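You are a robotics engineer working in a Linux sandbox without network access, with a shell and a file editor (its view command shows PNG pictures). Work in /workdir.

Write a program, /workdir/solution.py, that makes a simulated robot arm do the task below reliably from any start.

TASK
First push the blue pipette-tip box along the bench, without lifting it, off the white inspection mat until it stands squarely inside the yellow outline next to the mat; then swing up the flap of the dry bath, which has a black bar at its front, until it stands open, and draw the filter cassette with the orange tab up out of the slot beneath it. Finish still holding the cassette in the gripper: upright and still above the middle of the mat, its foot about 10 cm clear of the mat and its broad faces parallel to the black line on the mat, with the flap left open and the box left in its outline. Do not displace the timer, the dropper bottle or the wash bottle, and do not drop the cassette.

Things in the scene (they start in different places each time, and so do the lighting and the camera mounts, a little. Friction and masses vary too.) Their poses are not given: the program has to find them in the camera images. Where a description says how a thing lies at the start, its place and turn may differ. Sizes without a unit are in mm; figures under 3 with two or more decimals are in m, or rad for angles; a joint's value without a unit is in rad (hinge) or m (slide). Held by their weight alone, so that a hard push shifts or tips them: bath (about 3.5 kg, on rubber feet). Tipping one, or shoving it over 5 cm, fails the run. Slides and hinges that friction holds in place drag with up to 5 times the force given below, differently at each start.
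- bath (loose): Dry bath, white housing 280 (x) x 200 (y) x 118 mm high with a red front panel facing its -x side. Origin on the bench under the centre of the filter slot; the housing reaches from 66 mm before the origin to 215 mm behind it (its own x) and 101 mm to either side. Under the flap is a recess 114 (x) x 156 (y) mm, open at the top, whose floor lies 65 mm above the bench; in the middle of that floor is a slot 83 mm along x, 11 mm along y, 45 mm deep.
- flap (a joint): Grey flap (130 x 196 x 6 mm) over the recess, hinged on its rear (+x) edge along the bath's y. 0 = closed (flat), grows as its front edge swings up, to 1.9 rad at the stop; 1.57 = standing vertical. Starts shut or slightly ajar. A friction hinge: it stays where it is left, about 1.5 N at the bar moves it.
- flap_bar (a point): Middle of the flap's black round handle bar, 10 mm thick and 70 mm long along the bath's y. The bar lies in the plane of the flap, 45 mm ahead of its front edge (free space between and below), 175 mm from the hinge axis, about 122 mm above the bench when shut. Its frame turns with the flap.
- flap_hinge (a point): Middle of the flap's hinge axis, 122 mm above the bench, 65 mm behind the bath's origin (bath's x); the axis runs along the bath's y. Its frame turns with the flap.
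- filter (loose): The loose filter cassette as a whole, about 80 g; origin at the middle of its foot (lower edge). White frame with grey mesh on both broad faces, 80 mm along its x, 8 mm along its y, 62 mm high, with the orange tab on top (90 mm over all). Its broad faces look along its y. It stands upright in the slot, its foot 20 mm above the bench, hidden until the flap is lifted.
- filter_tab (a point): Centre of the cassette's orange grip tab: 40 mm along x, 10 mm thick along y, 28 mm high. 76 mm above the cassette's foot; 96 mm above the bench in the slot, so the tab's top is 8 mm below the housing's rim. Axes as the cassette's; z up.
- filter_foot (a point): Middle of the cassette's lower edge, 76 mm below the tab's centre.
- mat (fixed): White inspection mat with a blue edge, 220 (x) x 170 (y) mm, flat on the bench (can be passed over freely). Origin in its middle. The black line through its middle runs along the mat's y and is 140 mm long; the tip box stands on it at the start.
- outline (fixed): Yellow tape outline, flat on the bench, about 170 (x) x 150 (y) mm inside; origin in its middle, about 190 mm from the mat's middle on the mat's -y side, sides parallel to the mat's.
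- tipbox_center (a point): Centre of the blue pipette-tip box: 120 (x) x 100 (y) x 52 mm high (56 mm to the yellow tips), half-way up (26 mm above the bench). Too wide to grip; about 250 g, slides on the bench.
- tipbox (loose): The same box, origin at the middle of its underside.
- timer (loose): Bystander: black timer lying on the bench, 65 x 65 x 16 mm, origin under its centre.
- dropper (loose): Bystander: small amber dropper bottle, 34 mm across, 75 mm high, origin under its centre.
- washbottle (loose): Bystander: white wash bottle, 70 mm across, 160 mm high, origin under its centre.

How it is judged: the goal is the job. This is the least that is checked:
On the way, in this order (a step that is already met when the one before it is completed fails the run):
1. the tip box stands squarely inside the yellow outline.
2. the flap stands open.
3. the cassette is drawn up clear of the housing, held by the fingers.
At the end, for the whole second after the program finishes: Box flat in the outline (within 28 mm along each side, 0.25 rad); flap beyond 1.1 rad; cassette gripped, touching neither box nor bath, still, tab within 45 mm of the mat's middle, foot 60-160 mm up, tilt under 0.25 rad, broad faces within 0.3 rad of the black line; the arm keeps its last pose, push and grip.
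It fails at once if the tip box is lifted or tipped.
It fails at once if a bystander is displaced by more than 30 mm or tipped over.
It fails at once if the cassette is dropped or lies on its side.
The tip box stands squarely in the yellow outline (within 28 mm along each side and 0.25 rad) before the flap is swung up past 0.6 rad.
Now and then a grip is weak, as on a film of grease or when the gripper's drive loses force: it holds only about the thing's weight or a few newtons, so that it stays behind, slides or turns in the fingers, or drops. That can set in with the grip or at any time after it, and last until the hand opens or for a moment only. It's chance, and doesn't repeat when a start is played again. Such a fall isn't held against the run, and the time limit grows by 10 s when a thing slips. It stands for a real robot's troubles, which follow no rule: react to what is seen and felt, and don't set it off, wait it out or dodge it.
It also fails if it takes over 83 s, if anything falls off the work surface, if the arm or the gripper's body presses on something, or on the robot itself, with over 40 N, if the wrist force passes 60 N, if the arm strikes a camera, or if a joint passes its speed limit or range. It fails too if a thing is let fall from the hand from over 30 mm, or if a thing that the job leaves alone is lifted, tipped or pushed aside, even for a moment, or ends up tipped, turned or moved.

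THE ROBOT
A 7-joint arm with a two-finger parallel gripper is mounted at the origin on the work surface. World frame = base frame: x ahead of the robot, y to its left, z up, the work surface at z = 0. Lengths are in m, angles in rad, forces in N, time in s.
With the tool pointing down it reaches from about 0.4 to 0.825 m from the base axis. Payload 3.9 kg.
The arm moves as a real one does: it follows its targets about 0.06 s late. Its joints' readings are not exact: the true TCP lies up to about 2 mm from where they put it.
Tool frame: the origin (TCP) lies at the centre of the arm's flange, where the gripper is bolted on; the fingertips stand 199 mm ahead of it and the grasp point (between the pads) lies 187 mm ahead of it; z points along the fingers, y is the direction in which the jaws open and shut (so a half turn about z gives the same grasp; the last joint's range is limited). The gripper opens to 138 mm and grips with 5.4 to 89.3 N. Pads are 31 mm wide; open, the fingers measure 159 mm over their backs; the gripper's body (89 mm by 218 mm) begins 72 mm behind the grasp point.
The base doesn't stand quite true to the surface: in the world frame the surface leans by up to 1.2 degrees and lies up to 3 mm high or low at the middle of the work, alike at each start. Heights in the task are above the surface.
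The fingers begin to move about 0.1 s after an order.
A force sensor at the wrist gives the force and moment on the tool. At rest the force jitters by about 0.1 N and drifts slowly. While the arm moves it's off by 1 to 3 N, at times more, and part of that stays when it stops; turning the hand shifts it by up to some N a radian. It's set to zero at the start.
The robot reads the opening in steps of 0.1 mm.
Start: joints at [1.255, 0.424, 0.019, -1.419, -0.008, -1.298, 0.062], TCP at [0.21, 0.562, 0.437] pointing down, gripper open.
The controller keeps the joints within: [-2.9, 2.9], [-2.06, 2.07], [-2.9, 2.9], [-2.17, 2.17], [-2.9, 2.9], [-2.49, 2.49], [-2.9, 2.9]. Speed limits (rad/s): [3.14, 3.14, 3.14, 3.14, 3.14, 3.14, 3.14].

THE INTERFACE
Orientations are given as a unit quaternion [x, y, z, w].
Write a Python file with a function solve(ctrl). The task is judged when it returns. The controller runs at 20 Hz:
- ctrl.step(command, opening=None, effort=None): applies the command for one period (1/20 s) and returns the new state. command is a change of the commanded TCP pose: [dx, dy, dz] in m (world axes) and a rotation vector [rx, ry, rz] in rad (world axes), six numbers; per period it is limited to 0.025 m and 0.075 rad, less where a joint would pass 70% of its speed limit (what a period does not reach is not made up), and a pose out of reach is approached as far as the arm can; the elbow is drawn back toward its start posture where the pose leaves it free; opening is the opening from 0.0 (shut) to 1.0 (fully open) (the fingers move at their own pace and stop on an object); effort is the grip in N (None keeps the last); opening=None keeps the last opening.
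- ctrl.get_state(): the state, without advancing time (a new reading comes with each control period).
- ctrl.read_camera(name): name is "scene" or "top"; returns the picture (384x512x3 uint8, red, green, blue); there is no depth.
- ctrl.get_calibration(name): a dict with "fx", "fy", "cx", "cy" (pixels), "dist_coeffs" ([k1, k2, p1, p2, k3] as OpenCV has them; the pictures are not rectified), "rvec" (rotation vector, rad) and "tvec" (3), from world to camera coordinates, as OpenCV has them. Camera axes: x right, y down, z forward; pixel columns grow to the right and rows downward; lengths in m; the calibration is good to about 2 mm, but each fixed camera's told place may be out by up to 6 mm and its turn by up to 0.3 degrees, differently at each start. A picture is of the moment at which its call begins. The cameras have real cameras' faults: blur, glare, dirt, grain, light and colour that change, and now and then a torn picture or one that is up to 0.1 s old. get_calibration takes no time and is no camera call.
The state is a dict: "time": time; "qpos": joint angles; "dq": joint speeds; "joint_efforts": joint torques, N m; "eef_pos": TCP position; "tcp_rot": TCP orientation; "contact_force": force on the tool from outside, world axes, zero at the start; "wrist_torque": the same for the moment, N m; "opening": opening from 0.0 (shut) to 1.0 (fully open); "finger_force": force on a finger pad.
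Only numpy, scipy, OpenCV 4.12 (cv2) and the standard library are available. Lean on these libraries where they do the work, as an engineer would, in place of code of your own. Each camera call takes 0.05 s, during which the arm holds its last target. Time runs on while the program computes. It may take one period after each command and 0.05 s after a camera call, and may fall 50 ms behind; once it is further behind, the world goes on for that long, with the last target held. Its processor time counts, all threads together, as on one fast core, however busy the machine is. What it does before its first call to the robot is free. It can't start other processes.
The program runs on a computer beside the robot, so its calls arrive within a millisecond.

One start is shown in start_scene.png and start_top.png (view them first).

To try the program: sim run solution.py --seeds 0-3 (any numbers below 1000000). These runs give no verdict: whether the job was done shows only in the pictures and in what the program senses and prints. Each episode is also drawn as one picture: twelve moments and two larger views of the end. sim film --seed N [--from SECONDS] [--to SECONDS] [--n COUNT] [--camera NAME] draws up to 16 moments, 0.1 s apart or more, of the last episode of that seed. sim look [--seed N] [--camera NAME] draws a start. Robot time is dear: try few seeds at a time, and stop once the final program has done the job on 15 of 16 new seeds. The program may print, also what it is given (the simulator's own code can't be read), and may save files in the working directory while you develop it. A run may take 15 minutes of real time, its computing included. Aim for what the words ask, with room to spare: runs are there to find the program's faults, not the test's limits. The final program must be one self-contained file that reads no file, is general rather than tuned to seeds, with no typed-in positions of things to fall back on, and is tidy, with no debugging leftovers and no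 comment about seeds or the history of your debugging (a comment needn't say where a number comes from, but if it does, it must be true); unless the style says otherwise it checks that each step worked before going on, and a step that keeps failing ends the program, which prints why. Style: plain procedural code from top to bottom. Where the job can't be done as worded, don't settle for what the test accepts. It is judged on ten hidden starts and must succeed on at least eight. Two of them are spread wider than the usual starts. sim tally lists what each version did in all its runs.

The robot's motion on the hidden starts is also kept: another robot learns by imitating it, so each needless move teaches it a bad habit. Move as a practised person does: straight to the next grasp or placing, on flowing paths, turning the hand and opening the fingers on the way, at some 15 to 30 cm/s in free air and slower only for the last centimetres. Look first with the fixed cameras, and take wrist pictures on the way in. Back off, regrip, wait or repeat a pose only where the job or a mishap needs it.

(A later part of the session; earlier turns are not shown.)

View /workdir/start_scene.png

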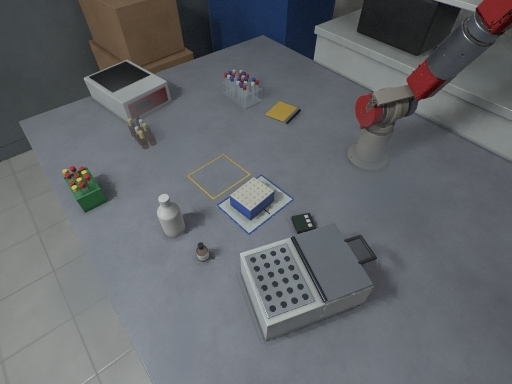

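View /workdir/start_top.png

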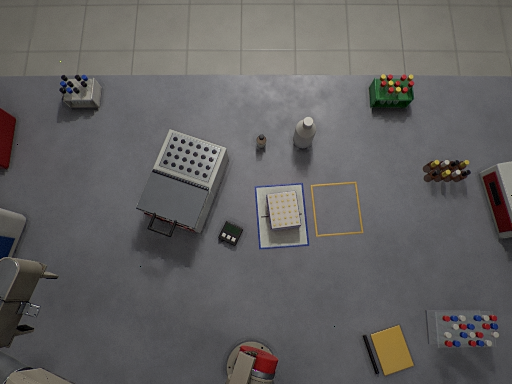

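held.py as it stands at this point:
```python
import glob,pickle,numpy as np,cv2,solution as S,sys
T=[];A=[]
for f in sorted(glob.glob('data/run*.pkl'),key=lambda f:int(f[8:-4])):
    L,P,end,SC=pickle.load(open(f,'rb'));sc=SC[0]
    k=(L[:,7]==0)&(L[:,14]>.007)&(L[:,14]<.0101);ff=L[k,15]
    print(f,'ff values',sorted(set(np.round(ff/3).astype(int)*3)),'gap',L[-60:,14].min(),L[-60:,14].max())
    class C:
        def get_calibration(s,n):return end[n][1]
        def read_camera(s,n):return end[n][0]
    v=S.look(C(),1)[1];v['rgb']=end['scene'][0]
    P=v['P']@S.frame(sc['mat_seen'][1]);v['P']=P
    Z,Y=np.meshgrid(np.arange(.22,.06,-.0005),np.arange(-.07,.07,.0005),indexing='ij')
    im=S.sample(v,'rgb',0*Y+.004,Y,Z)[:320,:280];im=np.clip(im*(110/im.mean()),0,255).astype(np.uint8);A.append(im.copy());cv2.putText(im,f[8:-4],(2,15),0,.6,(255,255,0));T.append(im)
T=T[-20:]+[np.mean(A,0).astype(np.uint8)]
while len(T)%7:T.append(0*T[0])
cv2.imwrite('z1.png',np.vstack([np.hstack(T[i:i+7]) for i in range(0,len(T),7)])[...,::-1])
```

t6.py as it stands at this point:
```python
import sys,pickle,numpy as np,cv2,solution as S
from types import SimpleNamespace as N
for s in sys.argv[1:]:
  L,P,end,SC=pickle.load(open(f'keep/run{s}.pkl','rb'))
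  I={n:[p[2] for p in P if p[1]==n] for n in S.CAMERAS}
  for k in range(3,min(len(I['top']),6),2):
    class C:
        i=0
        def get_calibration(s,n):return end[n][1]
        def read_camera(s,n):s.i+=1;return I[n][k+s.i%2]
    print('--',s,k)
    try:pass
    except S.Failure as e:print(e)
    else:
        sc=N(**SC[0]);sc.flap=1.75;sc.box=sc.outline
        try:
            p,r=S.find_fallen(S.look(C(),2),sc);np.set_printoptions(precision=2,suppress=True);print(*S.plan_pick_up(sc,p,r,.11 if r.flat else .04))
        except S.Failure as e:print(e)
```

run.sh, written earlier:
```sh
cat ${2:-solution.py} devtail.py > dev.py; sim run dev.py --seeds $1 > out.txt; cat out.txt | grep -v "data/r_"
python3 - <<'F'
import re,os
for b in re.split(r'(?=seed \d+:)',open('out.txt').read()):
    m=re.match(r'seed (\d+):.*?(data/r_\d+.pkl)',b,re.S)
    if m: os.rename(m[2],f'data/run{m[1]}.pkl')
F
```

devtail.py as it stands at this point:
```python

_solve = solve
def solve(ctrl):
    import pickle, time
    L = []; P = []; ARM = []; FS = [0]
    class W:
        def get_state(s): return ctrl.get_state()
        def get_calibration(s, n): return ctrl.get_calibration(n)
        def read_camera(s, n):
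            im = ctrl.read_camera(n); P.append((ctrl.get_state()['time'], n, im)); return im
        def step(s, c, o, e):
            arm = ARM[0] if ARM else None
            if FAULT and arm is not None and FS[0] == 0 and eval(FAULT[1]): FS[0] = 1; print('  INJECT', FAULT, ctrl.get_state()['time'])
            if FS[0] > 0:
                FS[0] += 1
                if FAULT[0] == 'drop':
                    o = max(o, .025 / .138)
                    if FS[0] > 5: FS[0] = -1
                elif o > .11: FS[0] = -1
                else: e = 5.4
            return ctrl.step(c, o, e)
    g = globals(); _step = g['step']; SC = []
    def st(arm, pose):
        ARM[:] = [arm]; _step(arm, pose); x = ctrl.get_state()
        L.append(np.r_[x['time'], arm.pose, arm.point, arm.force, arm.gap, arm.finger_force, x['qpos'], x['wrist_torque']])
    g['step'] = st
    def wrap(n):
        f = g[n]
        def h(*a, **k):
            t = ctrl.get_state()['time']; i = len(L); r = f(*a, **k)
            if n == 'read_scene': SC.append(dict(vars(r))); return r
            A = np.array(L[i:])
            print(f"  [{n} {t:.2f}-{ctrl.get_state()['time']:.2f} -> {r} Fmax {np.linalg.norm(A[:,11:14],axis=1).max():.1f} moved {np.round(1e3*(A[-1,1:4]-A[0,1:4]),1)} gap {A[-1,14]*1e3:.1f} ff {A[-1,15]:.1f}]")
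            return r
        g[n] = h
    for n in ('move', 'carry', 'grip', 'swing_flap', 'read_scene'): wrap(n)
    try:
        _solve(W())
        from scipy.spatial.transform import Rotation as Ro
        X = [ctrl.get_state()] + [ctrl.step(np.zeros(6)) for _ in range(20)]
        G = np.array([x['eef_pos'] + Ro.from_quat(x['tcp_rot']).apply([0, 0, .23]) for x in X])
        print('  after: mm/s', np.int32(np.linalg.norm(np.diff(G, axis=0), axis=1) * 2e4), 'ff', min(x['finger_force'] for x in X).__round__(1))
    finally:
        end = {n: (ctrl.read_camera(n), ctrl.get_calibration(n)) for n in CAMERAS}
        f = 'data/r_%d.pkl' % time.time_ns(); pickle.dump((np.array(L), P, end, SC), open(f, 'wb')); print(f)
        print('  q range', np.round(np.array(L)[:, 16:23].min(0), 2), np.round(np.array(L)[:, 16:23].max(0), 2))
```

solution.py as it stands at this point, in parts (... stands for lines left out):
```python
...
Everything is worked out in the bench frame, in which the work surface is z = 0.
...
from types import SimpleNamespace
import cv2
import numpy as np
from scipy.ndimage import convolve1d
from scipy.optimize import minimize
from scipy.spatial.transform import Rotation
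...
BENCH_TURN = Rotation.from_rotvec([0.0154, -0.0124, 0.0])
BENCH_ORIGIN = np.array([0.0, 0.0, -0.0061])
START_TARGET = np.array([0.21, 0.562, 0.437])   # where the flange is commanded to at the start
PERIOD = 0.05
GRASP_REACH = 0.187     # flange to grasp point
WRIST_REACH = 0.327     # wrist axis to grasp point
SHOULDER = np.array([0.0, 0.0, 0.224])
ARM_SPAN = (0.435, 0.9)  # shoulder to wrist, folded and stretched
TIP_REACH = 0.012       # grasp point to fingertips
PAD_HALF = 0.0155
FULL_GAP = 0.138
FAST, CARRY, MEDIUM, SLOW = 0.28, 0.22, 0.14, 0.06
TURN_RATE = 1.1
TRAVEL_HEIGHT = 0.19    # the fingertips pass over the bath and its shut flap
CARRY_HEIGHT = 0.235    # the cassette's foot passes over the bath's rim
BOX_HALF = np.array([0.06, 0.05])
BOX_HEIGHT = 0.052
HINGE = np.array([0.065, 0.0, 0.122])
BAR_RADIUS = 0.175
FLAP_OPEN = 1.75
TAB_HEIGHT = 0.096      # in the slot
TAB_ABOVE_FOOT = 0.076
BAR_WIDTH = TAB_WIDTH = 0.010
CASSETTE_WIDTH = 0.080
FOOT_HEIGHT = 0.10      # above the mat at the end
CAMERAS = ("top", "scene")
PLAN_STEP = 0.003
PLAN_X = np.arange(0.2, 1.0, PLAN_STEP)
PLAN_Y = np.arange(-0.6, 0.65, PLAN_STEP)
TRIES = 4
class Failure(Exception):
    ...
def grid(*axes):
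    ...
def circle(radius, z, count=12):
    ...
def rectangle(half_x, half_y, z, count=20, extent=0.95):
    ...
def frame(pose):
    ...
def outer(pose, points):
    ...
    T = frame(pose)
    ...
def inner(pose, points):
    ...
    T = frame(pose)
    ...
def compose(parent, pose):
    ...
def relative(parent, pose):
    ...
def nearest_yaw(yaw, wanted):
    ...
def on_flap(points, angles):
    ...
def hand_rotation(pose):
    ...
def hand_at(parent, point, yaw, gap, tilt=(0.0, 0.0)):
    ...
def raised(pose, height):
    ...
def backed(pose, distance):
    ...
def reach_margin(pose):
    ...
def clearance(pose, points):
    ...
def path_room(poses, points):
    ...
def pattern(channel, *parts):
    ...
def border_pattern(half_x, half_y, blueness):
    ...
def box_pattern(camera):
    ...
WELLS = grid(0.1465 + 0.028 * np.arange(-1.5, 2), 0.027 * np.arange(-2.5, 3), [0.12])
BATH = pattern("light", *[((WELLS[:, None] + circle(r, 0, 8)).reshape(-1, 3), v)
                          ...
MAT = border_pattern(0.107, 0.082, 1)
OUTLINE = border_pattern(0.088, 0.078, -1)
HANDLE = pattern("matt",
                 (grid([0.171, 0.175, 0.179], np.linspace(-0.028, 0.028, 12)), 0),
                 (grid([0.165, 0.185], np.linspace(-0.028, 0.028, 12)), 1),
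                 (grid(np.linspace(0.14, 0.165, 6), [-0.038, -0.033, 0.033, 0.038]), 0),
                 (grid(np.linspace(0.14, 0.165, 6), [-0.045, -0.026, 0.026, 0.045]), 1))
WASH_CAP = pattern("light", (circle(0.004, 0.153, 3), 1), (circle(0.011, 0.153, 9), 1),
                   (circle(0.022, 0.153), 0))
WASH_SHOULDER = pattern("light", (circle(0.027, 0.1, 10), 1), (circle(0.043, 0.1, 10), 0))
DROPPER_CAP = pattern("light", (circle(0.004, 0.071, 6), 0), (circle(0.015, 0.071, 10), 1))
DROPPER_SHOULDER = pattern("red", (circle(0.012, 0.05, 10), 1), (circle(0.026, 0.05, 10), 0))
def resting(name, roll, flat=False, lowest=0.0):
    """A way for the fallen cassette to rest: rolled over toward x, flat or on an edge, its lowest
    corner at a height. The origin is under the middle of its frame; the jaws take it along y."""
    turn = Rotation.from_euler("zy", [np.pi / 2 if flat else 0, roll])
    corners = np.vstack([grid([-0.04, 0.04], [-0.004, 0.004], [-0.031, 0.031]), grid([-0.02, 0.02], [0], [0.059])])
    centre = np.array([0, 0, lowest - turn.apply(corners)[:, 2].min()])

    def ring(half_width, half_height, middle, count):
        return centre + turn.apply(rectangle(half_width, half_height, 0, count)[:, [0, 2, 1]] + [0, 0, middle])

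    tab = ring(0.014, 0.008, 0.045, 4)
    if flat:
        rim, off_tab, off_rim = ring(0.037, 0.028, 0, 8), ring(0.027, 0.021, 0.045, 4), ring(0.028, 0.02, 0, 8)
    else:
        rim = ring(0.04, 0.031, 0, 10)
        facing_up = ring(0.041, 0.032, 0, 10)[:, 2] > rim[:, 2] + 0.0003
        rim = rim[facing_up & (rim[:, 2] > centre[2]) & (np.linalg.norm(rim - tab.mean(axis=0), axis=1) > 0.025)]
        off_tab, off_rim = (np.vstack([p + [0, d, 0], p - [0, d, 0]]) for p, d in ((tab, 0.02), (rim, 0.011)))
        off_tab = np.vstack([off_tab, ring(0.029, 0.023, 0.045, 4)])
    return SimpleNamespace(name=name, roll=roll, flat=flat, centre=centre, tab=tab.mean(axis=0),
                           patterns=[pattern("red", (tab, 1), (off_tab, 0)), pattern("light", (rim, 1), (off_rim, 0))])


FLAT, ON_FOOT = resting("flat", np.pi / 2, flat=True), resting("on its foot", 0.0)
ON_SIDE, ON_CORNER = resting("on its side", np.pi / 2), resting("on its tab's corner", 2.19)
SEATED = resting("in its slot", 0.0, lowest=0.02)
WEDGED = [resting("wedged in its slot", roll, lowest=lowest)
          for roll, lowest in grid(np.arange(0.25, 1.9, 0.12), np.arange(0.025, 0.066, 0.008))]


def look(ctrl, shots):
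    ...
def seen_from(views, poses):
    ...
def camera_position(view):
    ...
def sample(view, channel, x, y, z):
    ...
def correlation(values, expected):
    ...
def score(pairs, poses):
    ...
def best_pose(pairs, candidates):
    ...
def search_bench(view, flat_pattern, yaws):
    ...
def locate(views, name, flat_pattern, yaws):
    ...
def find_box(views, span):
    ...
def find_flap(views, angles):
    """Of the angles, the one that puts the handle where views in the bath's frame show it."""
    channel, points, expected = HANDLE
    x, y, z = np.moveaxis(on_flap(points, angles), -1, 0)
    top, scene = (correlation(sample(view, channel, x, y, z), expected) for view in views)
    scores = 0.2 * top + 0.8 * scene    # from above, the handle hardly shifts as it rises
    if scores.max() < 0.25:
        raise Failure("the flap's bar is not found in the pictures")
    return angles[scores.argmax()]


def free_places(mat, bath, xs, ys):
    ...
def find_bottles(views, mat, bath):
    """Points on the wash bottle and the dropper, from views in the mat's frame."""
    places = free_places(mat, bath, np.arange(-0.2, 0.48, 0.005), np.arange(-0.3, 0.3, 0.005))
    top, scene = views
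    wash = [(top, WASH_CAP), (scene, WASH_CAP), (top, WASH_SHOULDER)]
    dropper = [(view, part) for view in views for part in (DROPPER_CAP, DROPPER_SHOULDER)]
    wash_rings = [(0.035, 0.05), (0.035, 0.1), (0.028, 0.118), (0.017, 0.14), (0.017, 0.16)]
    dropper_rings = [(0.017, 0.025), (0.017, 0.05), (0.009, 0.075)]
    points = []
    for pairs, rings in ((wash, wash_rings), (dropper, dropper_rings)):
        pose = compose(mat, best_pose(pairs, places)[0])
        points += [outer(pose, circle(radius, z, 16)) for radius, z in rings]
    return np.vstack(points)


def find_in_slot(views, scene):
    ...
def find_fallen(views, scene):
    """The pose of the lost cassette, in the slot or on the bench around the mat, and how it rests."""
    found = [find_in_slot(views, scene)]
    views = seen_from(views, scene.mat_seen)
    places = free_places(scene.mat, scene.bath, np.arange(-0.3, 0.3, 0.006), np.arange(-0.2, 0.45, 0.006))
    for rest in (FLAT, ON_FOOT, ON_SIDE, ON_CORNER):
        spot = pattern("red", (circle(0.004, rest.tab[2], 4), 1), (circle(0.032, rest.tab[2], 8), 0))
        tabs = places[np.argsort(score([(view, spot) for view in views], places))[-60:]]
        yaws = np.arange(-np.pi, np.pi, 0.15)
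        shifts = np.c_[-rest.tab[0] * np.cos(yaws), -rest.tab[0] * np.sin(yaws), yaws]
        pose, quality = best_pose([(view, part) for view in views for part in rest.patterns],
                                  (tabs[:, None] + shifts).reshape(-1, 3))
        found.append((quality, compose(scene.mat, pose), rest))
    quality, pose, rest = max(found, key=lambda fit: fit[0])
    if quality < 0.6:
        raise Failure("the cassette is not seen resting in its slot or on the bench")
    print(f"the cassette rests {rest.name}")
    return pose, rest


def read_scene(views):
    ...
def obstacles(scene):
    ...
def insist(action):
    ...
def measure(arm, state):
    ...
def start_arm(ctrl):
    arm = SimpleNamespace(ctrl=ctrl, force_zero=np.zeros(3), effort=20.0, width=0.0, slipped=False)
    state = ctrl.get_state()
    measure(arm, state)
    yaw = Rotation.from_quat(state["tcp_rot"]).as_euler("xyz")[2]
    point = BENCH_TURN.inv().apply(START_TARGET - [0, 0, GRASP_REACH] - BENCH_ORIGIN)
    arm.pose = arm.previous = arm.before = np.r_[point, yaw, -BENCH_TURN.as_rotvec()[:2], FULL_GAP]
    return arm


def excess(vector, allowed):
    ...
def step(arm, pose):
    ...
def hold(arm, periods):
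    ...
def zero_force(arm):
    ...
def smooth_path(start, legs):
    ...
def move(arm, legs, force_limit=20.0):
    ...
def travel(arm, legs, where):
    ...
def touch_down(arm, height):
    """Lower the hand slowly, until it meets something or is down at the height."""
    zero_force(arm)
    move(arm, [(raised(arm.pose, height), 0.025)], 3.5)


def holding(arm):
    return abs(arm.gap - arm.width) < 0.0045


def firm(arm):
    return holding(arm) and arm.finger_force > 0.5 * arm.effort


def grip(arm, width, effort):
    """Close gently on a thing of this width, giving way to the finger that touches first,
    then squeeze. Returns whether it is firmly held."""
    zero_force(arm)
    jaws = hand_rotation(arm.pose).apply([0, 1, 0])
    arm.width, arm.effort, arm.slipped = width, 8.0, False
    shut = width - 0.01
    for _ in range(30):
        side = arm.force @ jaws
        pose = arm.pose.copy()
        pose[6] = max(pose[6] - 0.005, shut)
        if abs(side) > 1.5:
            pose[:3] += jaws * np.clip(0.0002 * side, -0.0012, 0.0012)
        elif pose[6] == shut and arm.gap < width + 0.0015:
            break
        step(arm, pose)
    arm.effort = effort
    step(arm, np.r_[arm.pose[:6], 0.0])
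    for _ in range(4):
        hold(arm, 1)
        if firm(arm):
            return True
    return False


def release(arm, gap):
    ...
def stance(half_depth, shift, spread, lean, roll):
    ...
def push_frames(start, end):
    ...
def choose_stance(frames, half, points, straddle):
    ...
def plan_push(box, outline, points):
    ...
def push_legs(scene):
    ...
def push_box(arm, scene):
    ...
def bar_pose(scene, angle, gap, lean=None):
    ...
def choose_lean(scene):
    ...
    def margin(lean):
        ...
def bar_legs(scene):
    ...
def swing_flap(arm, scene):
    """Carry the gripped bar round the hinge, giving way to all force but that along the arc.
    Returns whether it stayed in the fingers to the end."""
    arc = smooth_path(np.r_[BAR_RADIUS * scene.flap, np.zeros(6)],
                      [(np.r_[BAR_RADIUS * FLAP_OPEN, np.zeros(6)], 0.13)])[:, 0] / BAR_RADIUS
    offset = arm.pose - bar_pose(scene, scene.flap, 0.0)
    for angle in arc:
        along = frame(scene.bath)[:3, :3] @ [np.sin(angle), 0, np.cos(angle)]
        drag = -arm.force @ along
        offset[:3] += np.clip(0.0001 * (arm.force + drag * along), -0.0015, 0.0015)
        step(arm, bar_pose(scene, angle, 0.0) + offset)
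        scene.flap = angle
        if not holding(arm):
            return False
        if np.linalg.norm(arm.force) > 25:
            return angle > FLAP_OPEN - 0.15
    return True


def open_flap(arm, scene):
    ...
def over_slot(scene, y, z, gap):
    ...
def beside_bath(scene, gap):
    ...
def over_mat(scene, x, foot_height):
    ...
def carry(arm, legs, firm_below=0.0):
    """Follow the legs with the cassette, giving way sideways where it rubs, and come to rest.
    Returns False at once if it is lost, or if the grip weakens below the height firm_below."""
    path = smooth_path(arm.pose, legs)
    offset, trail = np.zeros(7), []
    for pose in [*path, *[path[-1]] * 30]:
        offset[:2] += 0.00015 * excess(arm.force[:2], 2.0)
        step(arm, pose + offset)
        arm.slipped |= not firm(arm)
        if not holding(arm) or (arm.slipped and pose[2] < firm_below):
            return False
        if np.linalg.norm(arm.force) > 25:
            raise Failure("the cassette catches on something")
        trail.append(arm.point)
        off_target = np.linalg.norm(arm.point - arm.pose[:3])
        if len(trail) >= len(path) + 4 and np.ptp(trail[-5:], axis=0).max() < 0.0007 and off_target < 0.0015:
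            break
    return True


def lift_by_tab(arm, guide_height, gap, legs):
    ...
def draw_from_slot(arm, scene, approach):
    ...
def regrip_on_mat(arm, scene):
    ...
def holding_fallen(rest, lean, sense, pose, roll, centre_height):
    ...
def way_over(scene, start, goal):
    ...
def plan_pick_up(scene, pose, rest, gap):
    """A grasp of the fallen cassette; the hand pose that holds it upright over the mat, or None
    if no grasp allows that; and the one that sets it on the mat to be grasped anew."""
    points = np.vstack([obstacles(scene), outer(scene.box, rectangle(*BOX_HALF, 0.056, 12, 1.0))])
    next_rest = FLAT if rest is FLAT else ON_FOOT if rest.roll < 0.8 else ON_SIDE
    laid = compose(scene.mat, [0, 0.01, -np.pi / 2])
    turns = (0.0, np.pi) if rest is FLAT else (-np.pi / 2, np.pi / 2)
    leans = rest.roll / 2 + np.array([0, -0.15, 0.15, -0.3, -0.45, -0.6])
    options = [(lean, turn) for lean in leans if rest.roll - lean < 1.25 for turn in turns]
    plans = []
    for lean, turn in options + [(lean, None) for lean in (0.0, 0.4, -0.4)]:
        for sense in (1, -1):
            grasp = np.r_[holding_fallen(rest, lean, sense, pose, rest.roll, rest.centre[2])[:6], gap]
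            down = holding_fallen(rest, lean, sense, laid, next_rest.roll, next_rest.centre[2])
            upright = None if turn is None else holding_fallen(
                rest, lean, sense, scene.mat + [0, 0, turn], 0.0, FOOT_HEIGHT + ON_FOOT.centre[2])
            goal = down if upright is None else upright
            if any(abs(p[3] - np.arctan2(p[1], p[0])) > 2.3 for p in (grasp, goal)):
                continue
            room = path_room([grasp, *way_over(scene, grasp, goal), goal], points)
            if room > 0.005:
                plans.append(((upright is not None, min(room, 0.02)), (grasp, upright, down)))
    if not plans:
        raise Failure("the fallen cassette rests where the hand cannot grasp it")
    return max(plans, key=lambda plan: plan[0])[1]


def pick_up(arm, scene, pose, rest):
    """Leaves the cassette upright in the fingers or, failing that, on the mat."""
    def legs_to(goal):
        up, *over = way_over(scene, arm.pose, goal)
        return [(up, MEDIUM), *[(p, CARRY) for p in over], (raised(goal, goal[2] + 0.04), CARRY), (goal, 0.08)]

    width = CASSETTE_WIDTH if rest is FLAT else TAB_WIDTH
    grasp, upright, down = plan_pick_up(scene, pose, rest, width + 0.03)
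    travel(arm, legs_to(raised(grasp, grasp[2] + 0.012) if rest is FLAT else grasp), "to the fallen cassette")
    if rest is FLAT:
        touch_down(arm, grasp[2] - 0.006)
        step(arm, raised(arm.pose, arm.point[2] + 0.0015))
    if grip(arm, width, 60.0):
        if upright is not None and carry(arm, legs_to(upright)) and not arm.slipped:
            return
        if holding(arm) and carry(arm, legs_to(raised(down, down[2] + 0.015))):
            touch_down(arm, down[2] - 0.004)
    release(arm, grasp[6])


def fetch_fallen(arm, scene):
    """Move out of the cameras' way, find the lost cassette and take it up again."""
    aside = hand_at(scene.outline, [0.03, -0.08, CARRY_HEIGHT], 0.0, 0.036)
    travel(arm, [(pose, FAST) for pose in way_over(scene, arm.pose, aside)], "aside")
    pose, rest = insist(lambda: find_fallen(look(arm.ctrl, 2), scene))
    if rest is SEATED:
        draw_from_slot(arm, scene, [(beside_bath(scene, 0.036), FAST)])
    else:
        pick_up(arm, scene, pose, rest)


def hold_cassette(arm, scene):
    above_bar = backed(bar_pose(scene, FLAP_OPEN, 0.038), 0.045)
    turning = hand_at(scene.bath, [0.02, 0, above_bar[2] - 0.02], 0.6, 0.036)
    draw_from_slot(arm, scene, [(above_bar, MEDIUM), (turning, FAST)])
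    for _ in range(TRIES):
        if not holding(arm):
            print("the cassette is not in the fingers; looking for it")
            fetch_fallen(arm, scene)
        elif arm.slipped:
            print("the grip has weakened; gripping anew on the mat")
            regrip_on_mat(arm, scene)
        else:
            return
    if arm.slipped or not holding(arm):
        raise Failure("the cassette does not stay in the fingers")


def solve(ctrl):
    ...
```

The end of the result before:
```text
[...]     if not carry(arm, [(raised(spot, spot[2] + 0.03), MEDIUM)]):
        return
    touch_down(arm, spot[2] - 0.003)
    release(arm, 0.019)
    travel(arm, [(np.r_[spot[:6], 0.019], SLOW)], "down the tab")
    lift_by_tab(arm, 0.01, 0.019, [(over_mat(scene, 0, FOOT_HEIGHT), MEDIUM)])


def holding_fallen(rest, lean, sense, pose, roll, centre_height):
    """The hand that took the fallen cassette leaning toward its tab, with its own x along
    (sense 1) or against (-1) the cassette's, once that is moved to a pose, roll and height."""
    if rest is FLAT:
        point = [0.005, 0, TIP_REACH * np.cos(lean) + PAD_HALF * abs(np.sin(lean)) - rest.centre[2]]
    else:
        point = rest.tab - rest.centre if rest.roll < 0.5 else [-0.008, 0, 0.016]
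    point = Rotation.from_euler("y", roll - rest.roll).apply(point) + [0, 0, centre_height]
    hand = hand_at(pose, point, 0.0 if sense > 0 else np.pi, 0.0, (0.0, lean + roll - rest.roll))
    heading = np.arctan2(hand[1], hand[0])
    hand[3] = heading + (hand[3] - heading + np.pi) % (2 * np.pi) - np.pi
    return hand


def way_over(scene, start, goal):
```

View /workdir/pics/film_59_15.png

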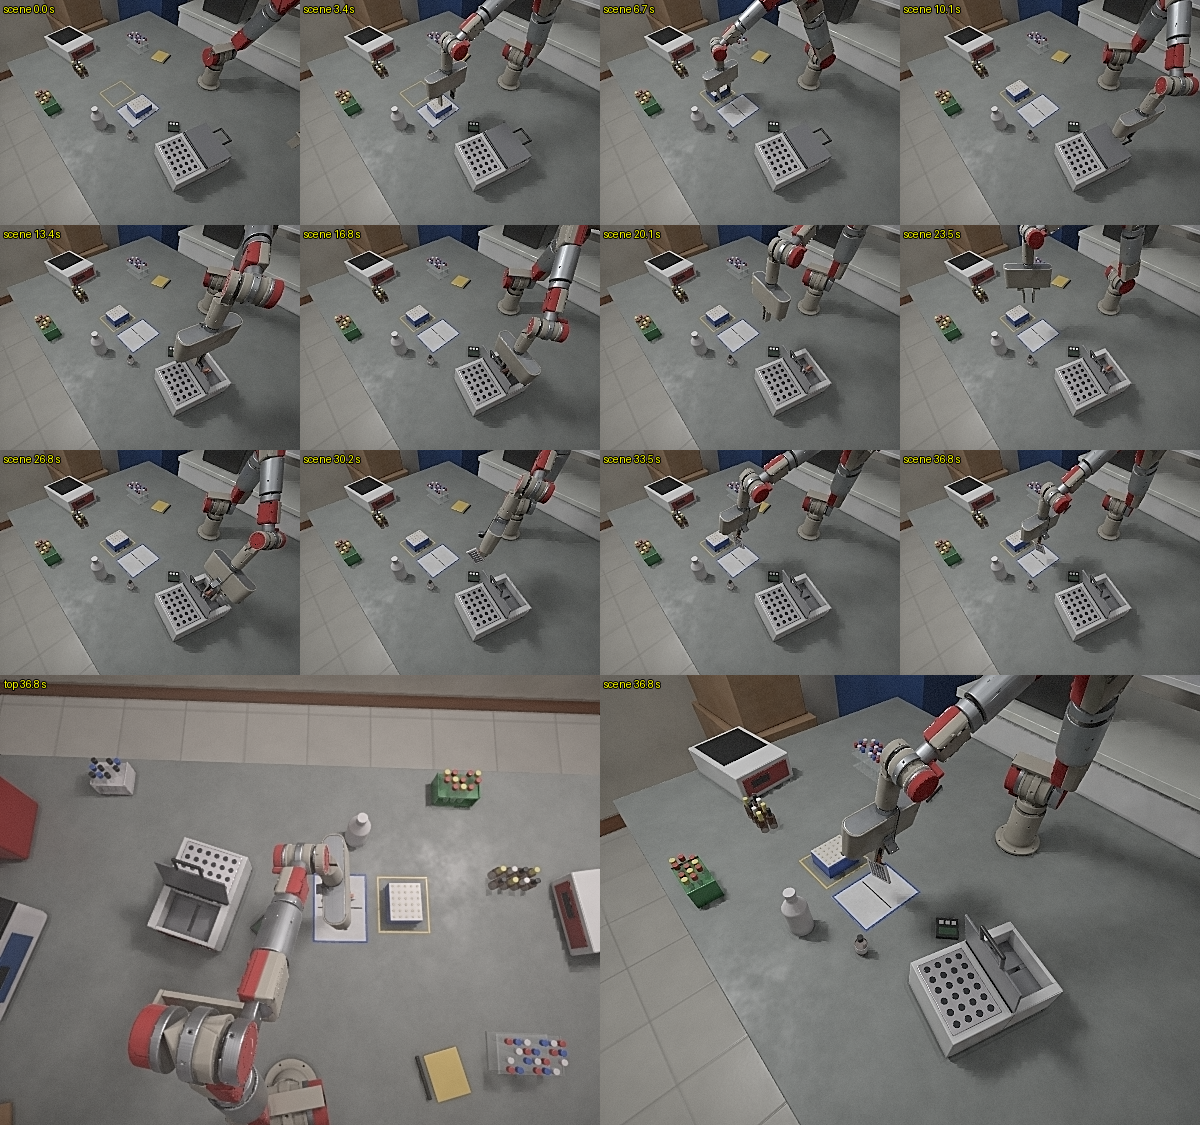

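```bash
cd /workdir; python3 - <<'E'
s=open('solution.py').read()
s=s.replace("width=0.0, slipped=False)","width=0.0, weak_periods=0)").replace("arm.width, arm.effort, arm.slipped = width, 8.0, False","arm.width, arm.effort, arm.weak_periods = width, 8.0, 0")
s=s.replace("arm.slipped |= not firm(arm)","arm.weak_periods += not firm(arm)").replace("arm.slipped","weakened(arm)")
s=s.replace('''def grip(arm''','''def weakened(arm):
    """Whether this grip has lacked force for longer than a blink."""
    return arm.weak_periods > 2


def grip(arm''')
s=s.replace('''        off_target = np.linalg.norm(arm.point - arm.pose[:3])
        if len(trail) >= len(path) + 4 and np.ptp(trail[-5:], axis=0).max() < 0.0007 and off_target < 0.0015:
            break
''','''        arrived = len(trail) >= len(path) + 4 and np.linalg.norm(arm.point - arm.pose[:3]) < 0.002
        if arrived and np.ptp(trail[-5:], axis=0).max() < 0.0008 and (firm(arm) or weakened(arm)):
            break
''')
s=s.replace('''    arc = smooth_path(np.r_[BAR_RADIUS * scene.flap, np.zeros(6)],
                      [(np.r_[BAR_RADIUS * FLAP_OPEN, np.zeros(6)], 0.13)])[:, 0] / BAR_RADIUS
''','''    arc = smooth_path(np.array([scene.flap]), [(np.array([FLAP_OPEN]), 0.13 / BAR_RADIUS)])[:, 0]
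''')
s=s.replace("    top, scene = (correlation","    top, oblique = (correlation").replace("0.8 * scene ","0.8 * oblique ").replace("    top, scene = views\n    wash = [(top, WASH_CAP), (scene,","    top, oblique = views\n    wash = [(top, WASH_CAP), (oblique,")
s=s.replace("""        steps""","")
open('solution.py','w').write(s)
t=open('devtail.py').read()
t=t.replace("    for n in ('move',","""    if FAULT and FAULT[0] == 'box':
        _pp = g['plan_push']; n_ = []
        def pp(b, o, p):
            n_.append(1); return _pp(b, compose(o, [.026, 0, 0]) if len(n_) == 1 else o, p)
        g['plan_push'] = pp
    for n in ('move',""");open('devtail.py','w').write(t)
E
bash run.sh 21 "('box','False')" | grep -v drawn; mkdir -p old; for f in data/run*.pkl; do case $f in *15.pkl|*17.pkl|*/run21.pkl|*103.pkl|*/run6.pkl) ;; *) mv $f old/;; esac; done; python3 held.py >/dev/null
```

View /workdir/z1.png

```text
seed 21: ran (34.99 s, 0.39 s of it while the program computed)
  peaks (forces smoothed over 0.04 s; joint_speed as a share of its limit): {'wrist_N': 6.58, 'joint_speed': 0.35}
      [move 0.59-10.39 -> True Fmax 3.8 moved [ 180.3 -229.4 -103.6] gap 38.0 ff 0.0]
    box 26, 1 mm and 0.00 rad from the outline's middle
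      [move 10.49-11.39 -> True Fmax 2.2 moved [ 0.   0.  69.9] gap 38.0 ff 0.0]
      [move 11.39-19.99 -> True Fmax 4.1 moved [ -0.1   0.2 -70. ] gap 38.0 ff 0.0]
    box 2, -2 mm and 0.00 rad from the outline's middle
      [grip 20.09-20.84 -> True Fmax 4.8 moved [-1.8 -0.2  0. ] gap 9.5 ff 22.0]
      [swing_flap 20.84-23.44 -> True Fmax 7.2 moved [202.8  18.2 150.3] gap 9.5 ff 22.0]
      [move 23.64-26.69 -> True Fmax 2.3 moved [ -95.3   -7.  -195.8] gap 36.0 ff 0.0]
      [grip 26.69-27.34 -> True Fmax 3.7 moved [ 0.1 -0.7  0. ] gap 9.8 ff 50.0]
      [carry 27.34-32.59 -> True Fmax 4.0 moved [  54.4 -547.2   79.9] gap 9.8 ff 50.0]
    done: the cassette is held above the mat
      after: mm/s [2 1 1 1 0 0 0 0 0 0 0 0 0 0 0 0 0 0 0 0] ff 50.0
      q range [-0.46  0.16 -0.33 -1.88 -0.09 -1.56 -2.25] [ 1.25  0.95  0.3  -0.89  0.19 -0.76  0.96]
1 run
```

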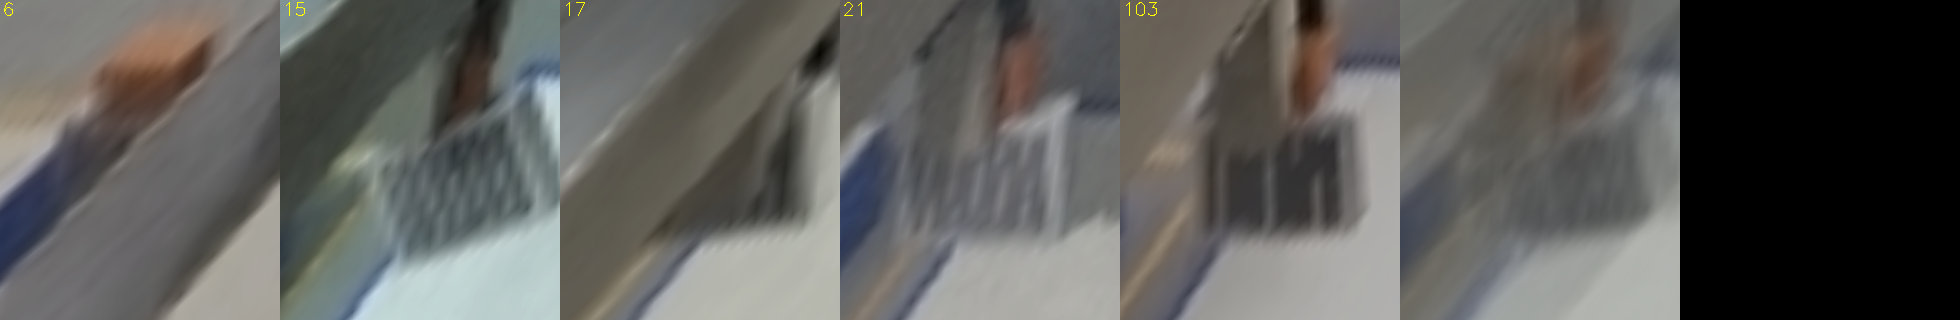

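```bash
cd /workdir; python3 - <<'E'
s=open('solution.py').read()
s=s.replace("roll=roll, flat=flat, centre=centre,","roll=roll, wedged=lowest > 0, centre=centre,")
s=s.replace('''    next_rest = FLAT if rest is FLAT else ON_FOOT if rest.roll < 0.8 else ON_SIDE
''','')
s=s.replace('''    turns = (0.0, np.pi) if rest is FLAT else (-np.pi / 2, np.pi / 2)
''','''    # A wedged cassette's roll is known too roughly to hold it upright: the mat has to square it.
    turns = [None] if rest.wedged else [0.0, np.pi] if rest is FLAT else [-np.pi / 2, np.pi / 2]
''')
s=s.replace('''        for sense in (1, -1):
            grasp''','''        next_rest = FLAT if rest is FLAT else ON_FOOT if rest.roll - lean < 1.0 else ON_SIDE
        for sense in (1, -1):
            grasp''')
s=s.replace("plans.append(((upright is not None, min(room, 0.02)), (grasp, upright, down)))","""merit = (upright is not None, next_rest is ON_FOOT, min(room, 0.02))
                plans.append((merit, (grasp, upright, down)))""")
s=s.replace("down[2] + 0.015))):","down[2] + 0.022))):").replace("    release(arm, grasp[6])","    release(arm, grasp[6] if rest is FLAT else 0.019)")
s=s.replace("aside = hand_at(scene.outline, [0.03, -0.08, CARRY_HEIGHT], 0.0, 0.036)","aside = hand_at(scene.outline, [0.03, -0.08, CARRY_HEIGHT], 0.0, 0.036)")
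s=s.replace('print("the cassette is not in the fingers; looking for it")','print("the cassette is not in the fingers; looking where it is")')
open('solution.py','w').write(s)
E
grep -n "\.flat" solution.py; bash run.sh 15,17 "('drop','arm.effort==50 and arm.pose[2]>.17')" | grep -v "drawn\|swing"; python3 held.py >/dev/null
```

View /workdir/z1.png

```text
seed 15: ran (43.03 s, 1.03 s of it while the program computed)
  peaks (forces smoothed over 0.04 s; joint_speed as a share of its limit): {'wrist_N': 9.2, 'joint_speed': 0.55}
      [move 0.58-10.03 -> True Fmax 3.6 moved [ 151.4 -224.6 -121. ] gap 38.0 ff 0.0]
    box -1, 4 mm and 0.00 rad from the outline's middle
      [grip 10.13-10.83 -> True Fmax 6.1 moved [-0.5  0.2  0. ] gap 8.7 ff 21.7]
      [move 13.73-16.88 -> True Fmax 2.4 moved [-100.4   31.5 -182.4] gap 36.0 ff 0.0]
      [grip 16.88-17.53 -> True Fmax 2.5 moved [-0.1 -0.4  0. ] gap 9.8 ff 50.0]
      INJECT ('drop', 'arm.effort==50 and arm.pose[2]>.17') 18.4833
      [carry 17.53-18.63 -> False Fmax 1.9 moved [ 0.   0.2 88.4] gap 15.7 ff 0.0]
    the cassette is not in the fingers; looking where it is
      [move 18.63-21.88 -> True Fmax 4.2 moved [ 109.6 -716.4   50.2] gap 35.9 ff 0.0]
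    the cassette rests wedged in its slot
      [move 22.26-27.01 -> True Fmax 3.5 moved [ -93.2  711.6 -143.5] gap 40.1 ff 0.0]
      [grip 27.01-27.66 -> True Fmax 1.3 moved [0. 0. 0.] gap 7.8 ff 60.0]
      [carry 27.66-35.31 -> True Fmax 3.3 moved [  43.2 -407.6  -34.1] gap 7.8 ff 60.0]
      [move 35.41-36.51 -> False Fmax 7.2 moved [  0.    0.  -18.7] gap 7.8 ff 60.0]
    the cassette is not in the fingers; looking where it is
      [move 36.71-39.36 -> True Fmax 3.6 moved [  50.  -304.3  195.9] gap 35.9 ff 0.0]
    stopped: the cassette is not seen resting in its slot or on the bench
      after: mm/s [ 1  5 13 13  9  2 11 14 13 11  8  6  4  3  5  7  6  4  4  5] ff 0.0
      q range [-0.67  0.01 -0.66 -2.04 -0.48 -1.49 -2.07] [ 1.25  0.74  0.36 -1.08  0.15 -0.67  2.03]
seed 17: ran (31.89 s, 0.49 s of it while the program computed)
  peaks (forces smoothed over 0.04 s; joint_speed as a share of its limit): {'wrist_N': 6.68, 'joint_speed': 0.43}
      [move 0.57-8.97 -> True Fmax 4.5 moved [ 267.  -444.3 -111.4] gap 38.0 ff 0.0]
    box -0, 4 mm and 0.01 rad from the outline's middle
      [grip 9.07-9.72 -> True Fmax 2.0 moved [0.3 0.  0. ] gap 9.5 ff 22.0]
      [move 12.57-15.68 -> True Fmax 2.2 moved [-102.2  -11.7 -185.8] gap 36.0 ff 0.0]
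      [grip 15.68-16.32 -> True Fmax 2.7 moved [ 0.1 -0.5  0. ] gap 9.8 ff 50.0]
      INJECT ('drop', 'arm.effort==50 and arm.pose[2]>.17') 17.275
      [carry 16.32-17.43 -> False Fmax 4.1 moved [ 0.1 -0.2 88.4] gap 15.7 ff 0.0]
    the cassette is not in the fingers; looking where it is
      [move 17.43-20.02 -> True Fmax 4.1 moved [ -86.5 -544.9   50.2] gap 35.8 ff 0.0]
    the cassette rests in its slot
      [move 20.34-23.64 -> True Fmax 4.7 moved [  86.3  545.4 -139. ] gap 36.0 ff 0.0]
      [grip 23.64-24.29 -> True Fmax 3.9 moved [ 0.1 -0.7  0. ] gap 9.8 ff 50.0]
      [carry 24.29-29.49 -> True Fmax 4.3 moved [ -86.8 -278.3   79.9] gap 9.8 ff 50.0]
    done: the cassette is held above the mat
      after: mm/s [3 2 1 1 1 0 0 0 0 0 0 0 0 0 0 0 0 0 0 3] ff 50.0
      q range [-0.59  0.17 -0.3  -1.89 -0.04 -1.58 -1.92] [ 1.25  0.6   0.1  -0.97  0.17 -0.75  0.18]
2 run
```

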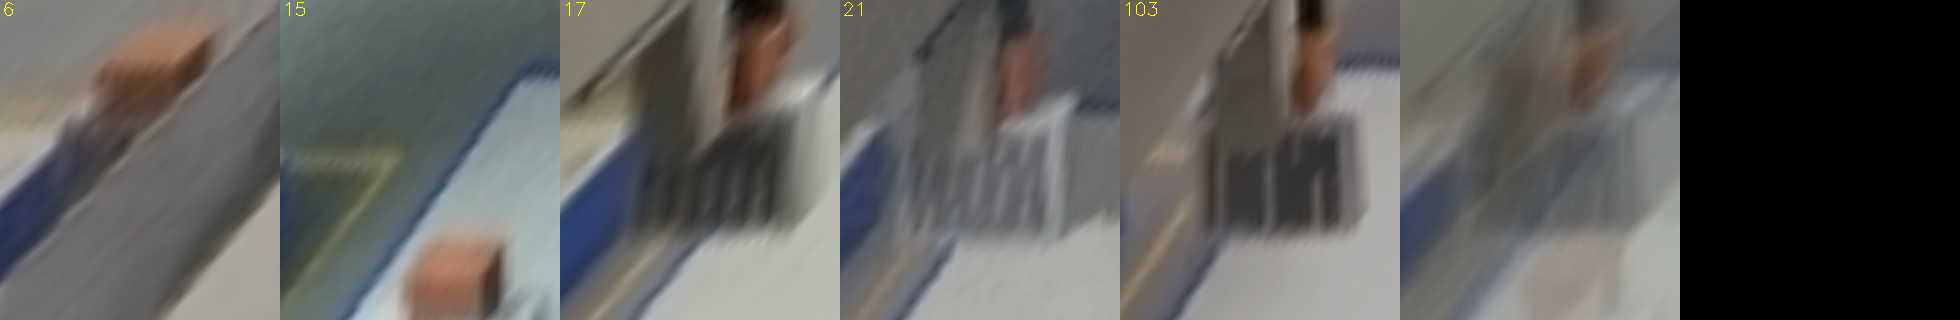

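```bash
cd /workdir; cp data/run15.pkl keep/run115.pkl; python3 - <<'E'
import pickle,numpy as np,cv2,solution as S
L,P,end,SC=pickle.load(open('data/run15.pkl','rb'))
I={n:[p[2] for p in P if p[1]==n] for n in S.CAMERAS}
cv2.imwrite('z1.png',cv2.resize(np.hstack([I['top'][-1][90:330,150:450],I['scene'][-1][70:310,130:430]]),None,fx=3,fy=3,interpolation=cv2.INTER_CUBIC)[...,::-1])
class C:
    def get_calibration(s,n):return end[n][1]
    def read_camera(s,n):return I[n][-1]
V=S.seen_from(S.look(C(),1),SC[0]['mat_seen']);pairs=[(v,p) for v in V for p in S.ON_FOOT.patterns]
p,q=S.best_pose(pairs,S.grid(np.arange(-.03,.03,.003),np.arange(-.03,.04,.003),np.arange(1.3,1.9,.1)));print(p,q,[S.score([x],p) for x in pairs])
E
```

View /workdir/z1.png

```text
[0.00348485 0.01446568 1.51231715] 0.5688236189306698 [array([0.89937221]), array([0.27943547]), array([0.80605956]), array([0.29042723])]
```

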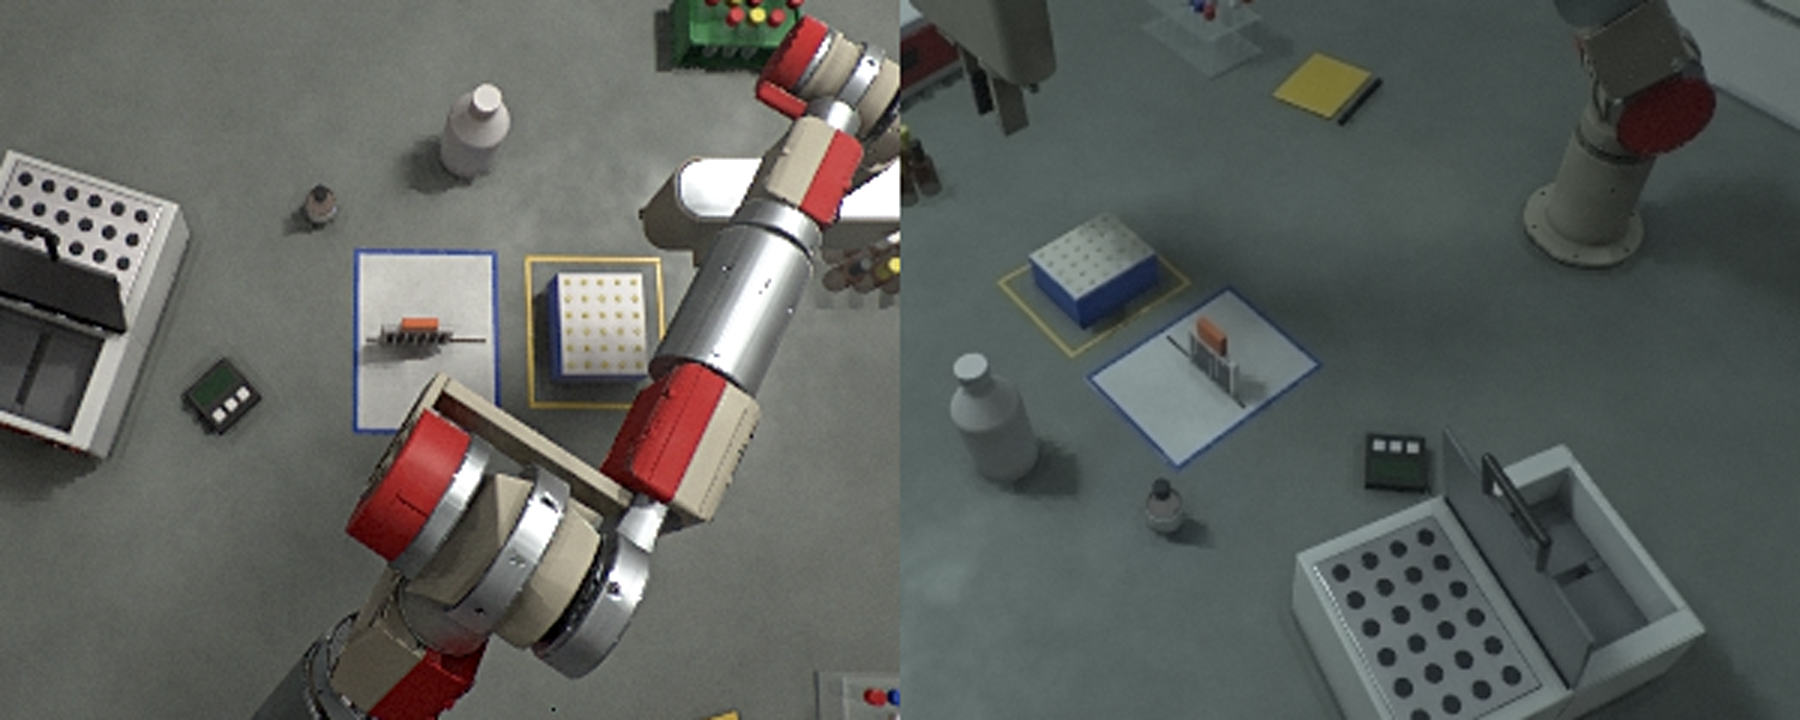

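```bash
cd /workdir; python3 - <<'E'
s=open('solution.py').read()
a=s.index("    return SimpleNamespace(name=name");b=s.index("FLAT, ON_FOOT =")
s=s[:a]+'''    # The tab counts double, as the white rim hardly shows against the mat.
    patterns = 2 * [pattern("red", (tab, 1), (off_tab, 0))] + [pattern("light", (rim, 1), (off_rim, 0))]
    return SimpleNamespace(name=name, roll=roll, wedged=lowest > 0, centre=centre, tab=tab.mean(axis=0),
                           patterns=patterns)


'''+s[b:]
open('solution.py','w').write(s)
open('sdbg.py','w').write(s.replace("    quality, pose, rest = max(found","    print([round(float(f[0]),2) for f in found])\n    quality, pose, rest = max(found"))
E
sed -i 's/solution as S/sdbg as S/' t6.py; python3 t6.py 115 15 2 3 4 6 7 8 | grep -v "^\[ "; bash run.sh 15 "('drop','arm.effort==50 and arm.pose[2]>.17')" | tail -n +10
```

```text
-- 115 3
[0.79, 0.48, 0.38, 0.45, 0.43]
the cassette rests wedged in its slot
      [carry 17.50-18.60 -> False Fmax 1.8 moved [ 0.   0.1 88.4] gap 15.7 ff 0.0]
    the cassette is not in the fingers; looking where it is
      [move 18.60-21.85 -> True Fmax 4.1 moved [ 109.6 -716.5   50.2] gap 35.9 ff 0.0]
    the cassette rests wedged in its slot
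      [move 22.28-26.98 -> True Fmax 3.8 moved [-132.7  723.3 -124.1] gap 40.1 ff 0.0]
      [grip 26.98-27.63 -> True Fmax 1.1 moved [0. 0. 0.] gap 9.8 ff 60.0]
      [carry 27.63-35.23 -> True Fmax 3.7 moved [  83.2 -436.3  -13. ] gap 9.8 ff 60.0]
      [move 35.33-36.13 -> False Fmax 10.0 moved [  0.    0.  -11.2] gap 9.8 ff 60.0]
    the cassette is not in the fingers; looking where it is
      [move 36.33-38.73 -> True Fmax 4.0 moved [  49.5 -287.2  148. ] gap 35.9 ff 0.0]
    the cassette rests flat
      [move 39.12-42.22 -> True Fmax 3.5 moved [ -87.9  294.7 -211. ] gap 109.9 ff 0.0]
      [move 42.32-43.12 -> False Fmax 18.6 moved [  0.    0.  -11.2] gap 109.9 ff 0.7]
      [grip 43.17-43.82 -> True Fmax 9.3 moved [0. 0. 0.] gap 79.8 ff 60.9]
      [carry 43.82-48.67 -> True Fmax 10.8 moved [ 38.3 -12.8  20.7] gap 79.7 ff 60.0]
      [move 48.77-49.92 -> False Fmax 8.2 moved [  0.   0. -20.] gap 79.7 ff 60.0]
    the cassette is not in the fingers; looking where it is
      [move 50.12-52.77 -> True Fmax 3.1 moved [  49.6 -282.2  220.7] gap 36.4 ff 0.0]
    the cassette rests flat
      [move 53.17-56.48 -> True Fmax 3.6 moved [ -47.5  284.7 -203.6] gap 109.9 ff 0.0]
      [move 56.58-57.42 -> False Fmax 7.4 moved [  0.    0.  -12.5] gap 109.9 ff 3.8]
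      [grip 57.48-58.48 -> True Fmax 6.0 moved [-9.6 -0.5  0. ] gap 79.0 ff 60.5]
      [carry 58.48-63.27 -> True Fmax 8.2 moved [ 23.   -6.3 116. ] gap 79.0 ff 60.0]
    done: the cassette is held above the mat
      after: mm/s [ 3  3  3  3  3  3  3  3  2  5 10  9  7  5  4  3  2  1  1  0] ff 60.0
      q range [-0.8   0.02 -0.56 -2.02 -0.43 -2.08 -2.39] [ 1.25  0.96  0.38 -0.92  0.52 -0.63  1.56]
seed 15 drawn, picture: /workdir/pics/film_67_15.png
1 run
Traceback (most recent call last):
  File "/workdir/t6.py", line 17, in <module>
    p,r=S.find_fallen(S.look(C(),2),sc);np.set_printoptions(precision=2,suppress=True);print(*S.plan_pick_up(sc,p,r,.11 if r.flat else .04))
                                                                                                                           ^^^^^^
AttributeError: 'types.SimpleNamespace' object has no attribute 'flat'
```

```bash
cd /workdir; sed -i 's/if r.flat/if r is S.FLAT/' t6.py; python3 t6.py 115 15 2 3 4 6 7 8 | grep -v "^\[ "
sed -i 's/raised(arm.pose, height), 0.025)/raised(arm.pose, height), 0.02)/' solution.py
python3 - <<'E'
import ast,re
s=open('/workdir/solution.py').read();t=ast.parse(s)
names=[n.name for n in t.body if isinstance(n,ast.FunctionDef)]+re.findall(r'^([A-Z_]+)\b',s,re.M)
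print('unused',[n for n in names if len(re.findall(r'\b'+n+r'\b',s))<2],len(s.splitlines()),[l for l in s.splitlines() if len(l)>120],re.findall(r'print\(.*',s))
E
sim run solution.py --seeds 1000-1007
```

```text
-- 115 3
[0.79, 0.48, 0.38, 0.45, 0.43]
the cassette rests wedged in its slot
-- 115 5
[0.25, 0.48, 0.67, 0.45, 0.42]
the cassette rests on its foot
-- 15 3
[0.79, 0.48, 0.35, 0.45, 0.42]
the cassette rests wedged in its slot
-- 15 5
[0.79, 0.48, 0.37, 0.46, 0.42]
the cassette rests wedged in its slot
-- 2 3
[0.22, 0.53, 0.42, 0.5, 0.65]
the cassette rests on its tab's corner
the fallen cassette rests where the hand cannot grasp it
-- 3 3
[0.37, 0.96, 0.54, 0.54, 0.55]
the cassette rests flat
-- 4 3
[0.33, 0.53, 0.37, 0.72, 0.6]
the cassette rests on its side
[0.43 0.06 0.06 1.55 0.   0.   0.04] None [ 0.44 -0.04  0.06 -1.6   0.    0.    0.  ]
-- 4 5
[0.32, 0.55, 0.37, 0.72, 0.57]
the cassette rests on its side
[0.43 0.06 0.06 1.55 0.   0.   0.04] None [ 0.44 -0.04  0.06 -1.6   0.    0.    0.  ]
-- 6 3
[0.37, 0.51, 0.44, 0.73, 0.53]
the cassette rests on its side
-- 6 5
[0.42, 0.57, 0.44, 0.73, 0.47]
the cassette rests on its side
-- 7 3
[0.27, 0.97, 0.45, 0.45, 0.48]
the cassette rests flat
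-- 7 5
[0.25, 0.97, 0.41, 0.47, 0.5]
the cassette rests flat
-- 8 3
[0.37, 0.89, 0.34, 0.49, 0.48]
the cassette rests flat
-- 8 5
[0.41, 0.79, 0.36, 0.52, 0.48]
the cassette rests flat
unused [] 899 [] ['print(f"the cassette rests {rest.name}")', 'print(f"box {miss[0] * 1000:.0f}, {miss[1] * 1000:.0f} mm and {miss[2]:.2f} rad from the outline\'s middle")', 'print("the grip on the bar is weak; gripping again")', 'print("the bar is lost; looking for it")', 'print("the grip on the tab fails; gripping again")', 'print("the cassette is not in the fingers; looking where it is")', 'print("the grip has weakened; gripping anew on the mat")', 'print("done: the cassette is held above the mat")', 'print(f"stopped: {reason}")']
seed 1000: ran (22.56 s, 0.31 s of it while the program computed)
  peaks (forces smoothed over 0.04 s; joint_speed as a share of its limit): {'wrist_N': 7.87, 'joint_speed': 0.4}
  printed:
    box -1, -4 mm and -0.00 rad from the outline's middle
    done: the cassette is held above the mat
seed 1001: ran (22.87 s, 0.33 s of it while the program computed)
  peaks (forces smoothed over 0.04 s; joint_speed as a share of its limit): {'wrist_N': 6.94, 'joint_speed': 0.46}
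  printed:
    box 1, -6 mm and 0.01 rad from the outline's middle
    done: the cassette is held above the mat
seed 1002: ran (21.61 s, 0.31 s of it while the program computed)
  peaks (forces smoothed over 0.04 s; joint_speed as a share of its limit): {'wrist_N': 7.8, 'joint_speed': 0.41}
  printed:
    box -1, -3 mm and 0.02 rad from the outline's middle
    done: the cassette is held above the mat
seed 1003: ran (22.16 s, 0.31 s of it while the program computed)
  peaks (forces smoothed over 0.04 s; joint_speed as a share of its limit): {'wrist_N': 5.5, 'joint_speed': 0.43}
  printed:
    box 2, 1 mm and 0.01 rad from the outline's middle
    done: the cassette is held above the mat
seed 1004: ran (22.47 s, 0.33 s of it while the program computed)
  peaks (forces smoothed over 0.04 s; joint_speed as a share of its limit): {'wrist_N': 6.21, 'joint_speed': 0.48}
  printed:
    box -0, -3 mm and 0.01 rad from the outline's middle
    done: the cassette is held above the mat
seed 1005: ran (24.28 s, 0.33 s of it while the program computed)
  peaks (forces smoothed over 0.04 s; joint_speed as a share of its limit): {'wrist_N': 10.41, 'joint_speed': 0.43}
  printed:
    box -1, -6 mm and -0.01 rad from the outline's middle
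    the grip on the tab fails; gripping again
    done: the cassette is held above the mat
seed 1006: ran (23.48 s, 0.33 s of it while the program computed)
  peaks (forces smoothed over 0.04 s; joint_speed as a share of its limit): {'wrist_N': 6.79, 'joint_speed': 0.42}
  printed:
    box 0, 1 mm and 0.01 rad from the outline's middle
    done: the cassette is held above the mat
seed 1007: ran (22.91 s, 0.31 s of it while the program computed)
  peaks (forces smoothed over 0.04 s; joint_speed as a share of its limit): {'wrist_N': 5.71, 'joint_speed': 0.36}
  printed:
    box 1, -2 mm and 0.00 rad from the outline's middle
    done: the cassette is held above the mat
seed 1000 drawn, picture: /workdir/pics/film_75_1000.png
seed 1001 drawn, picture: /workdir/pics/film_75_1001.png
seed 1002 drawn, picture: /workdir/pics/film_75_1002.png
seed 1003 drawn, picture: /workdir/pics/film_75_1003.png
seed 1004 drawn, picture: /workdir/pics/film_75_1004.png
seed 1005 drawn, picture: /workdir/pics/film_75_1005.png
seed 1006 drawn, picture: /workdir/pics/film_75_1006.png
seed 1007 drawn, picture: /workdir/pics/film_75_1007.png
8 run
```

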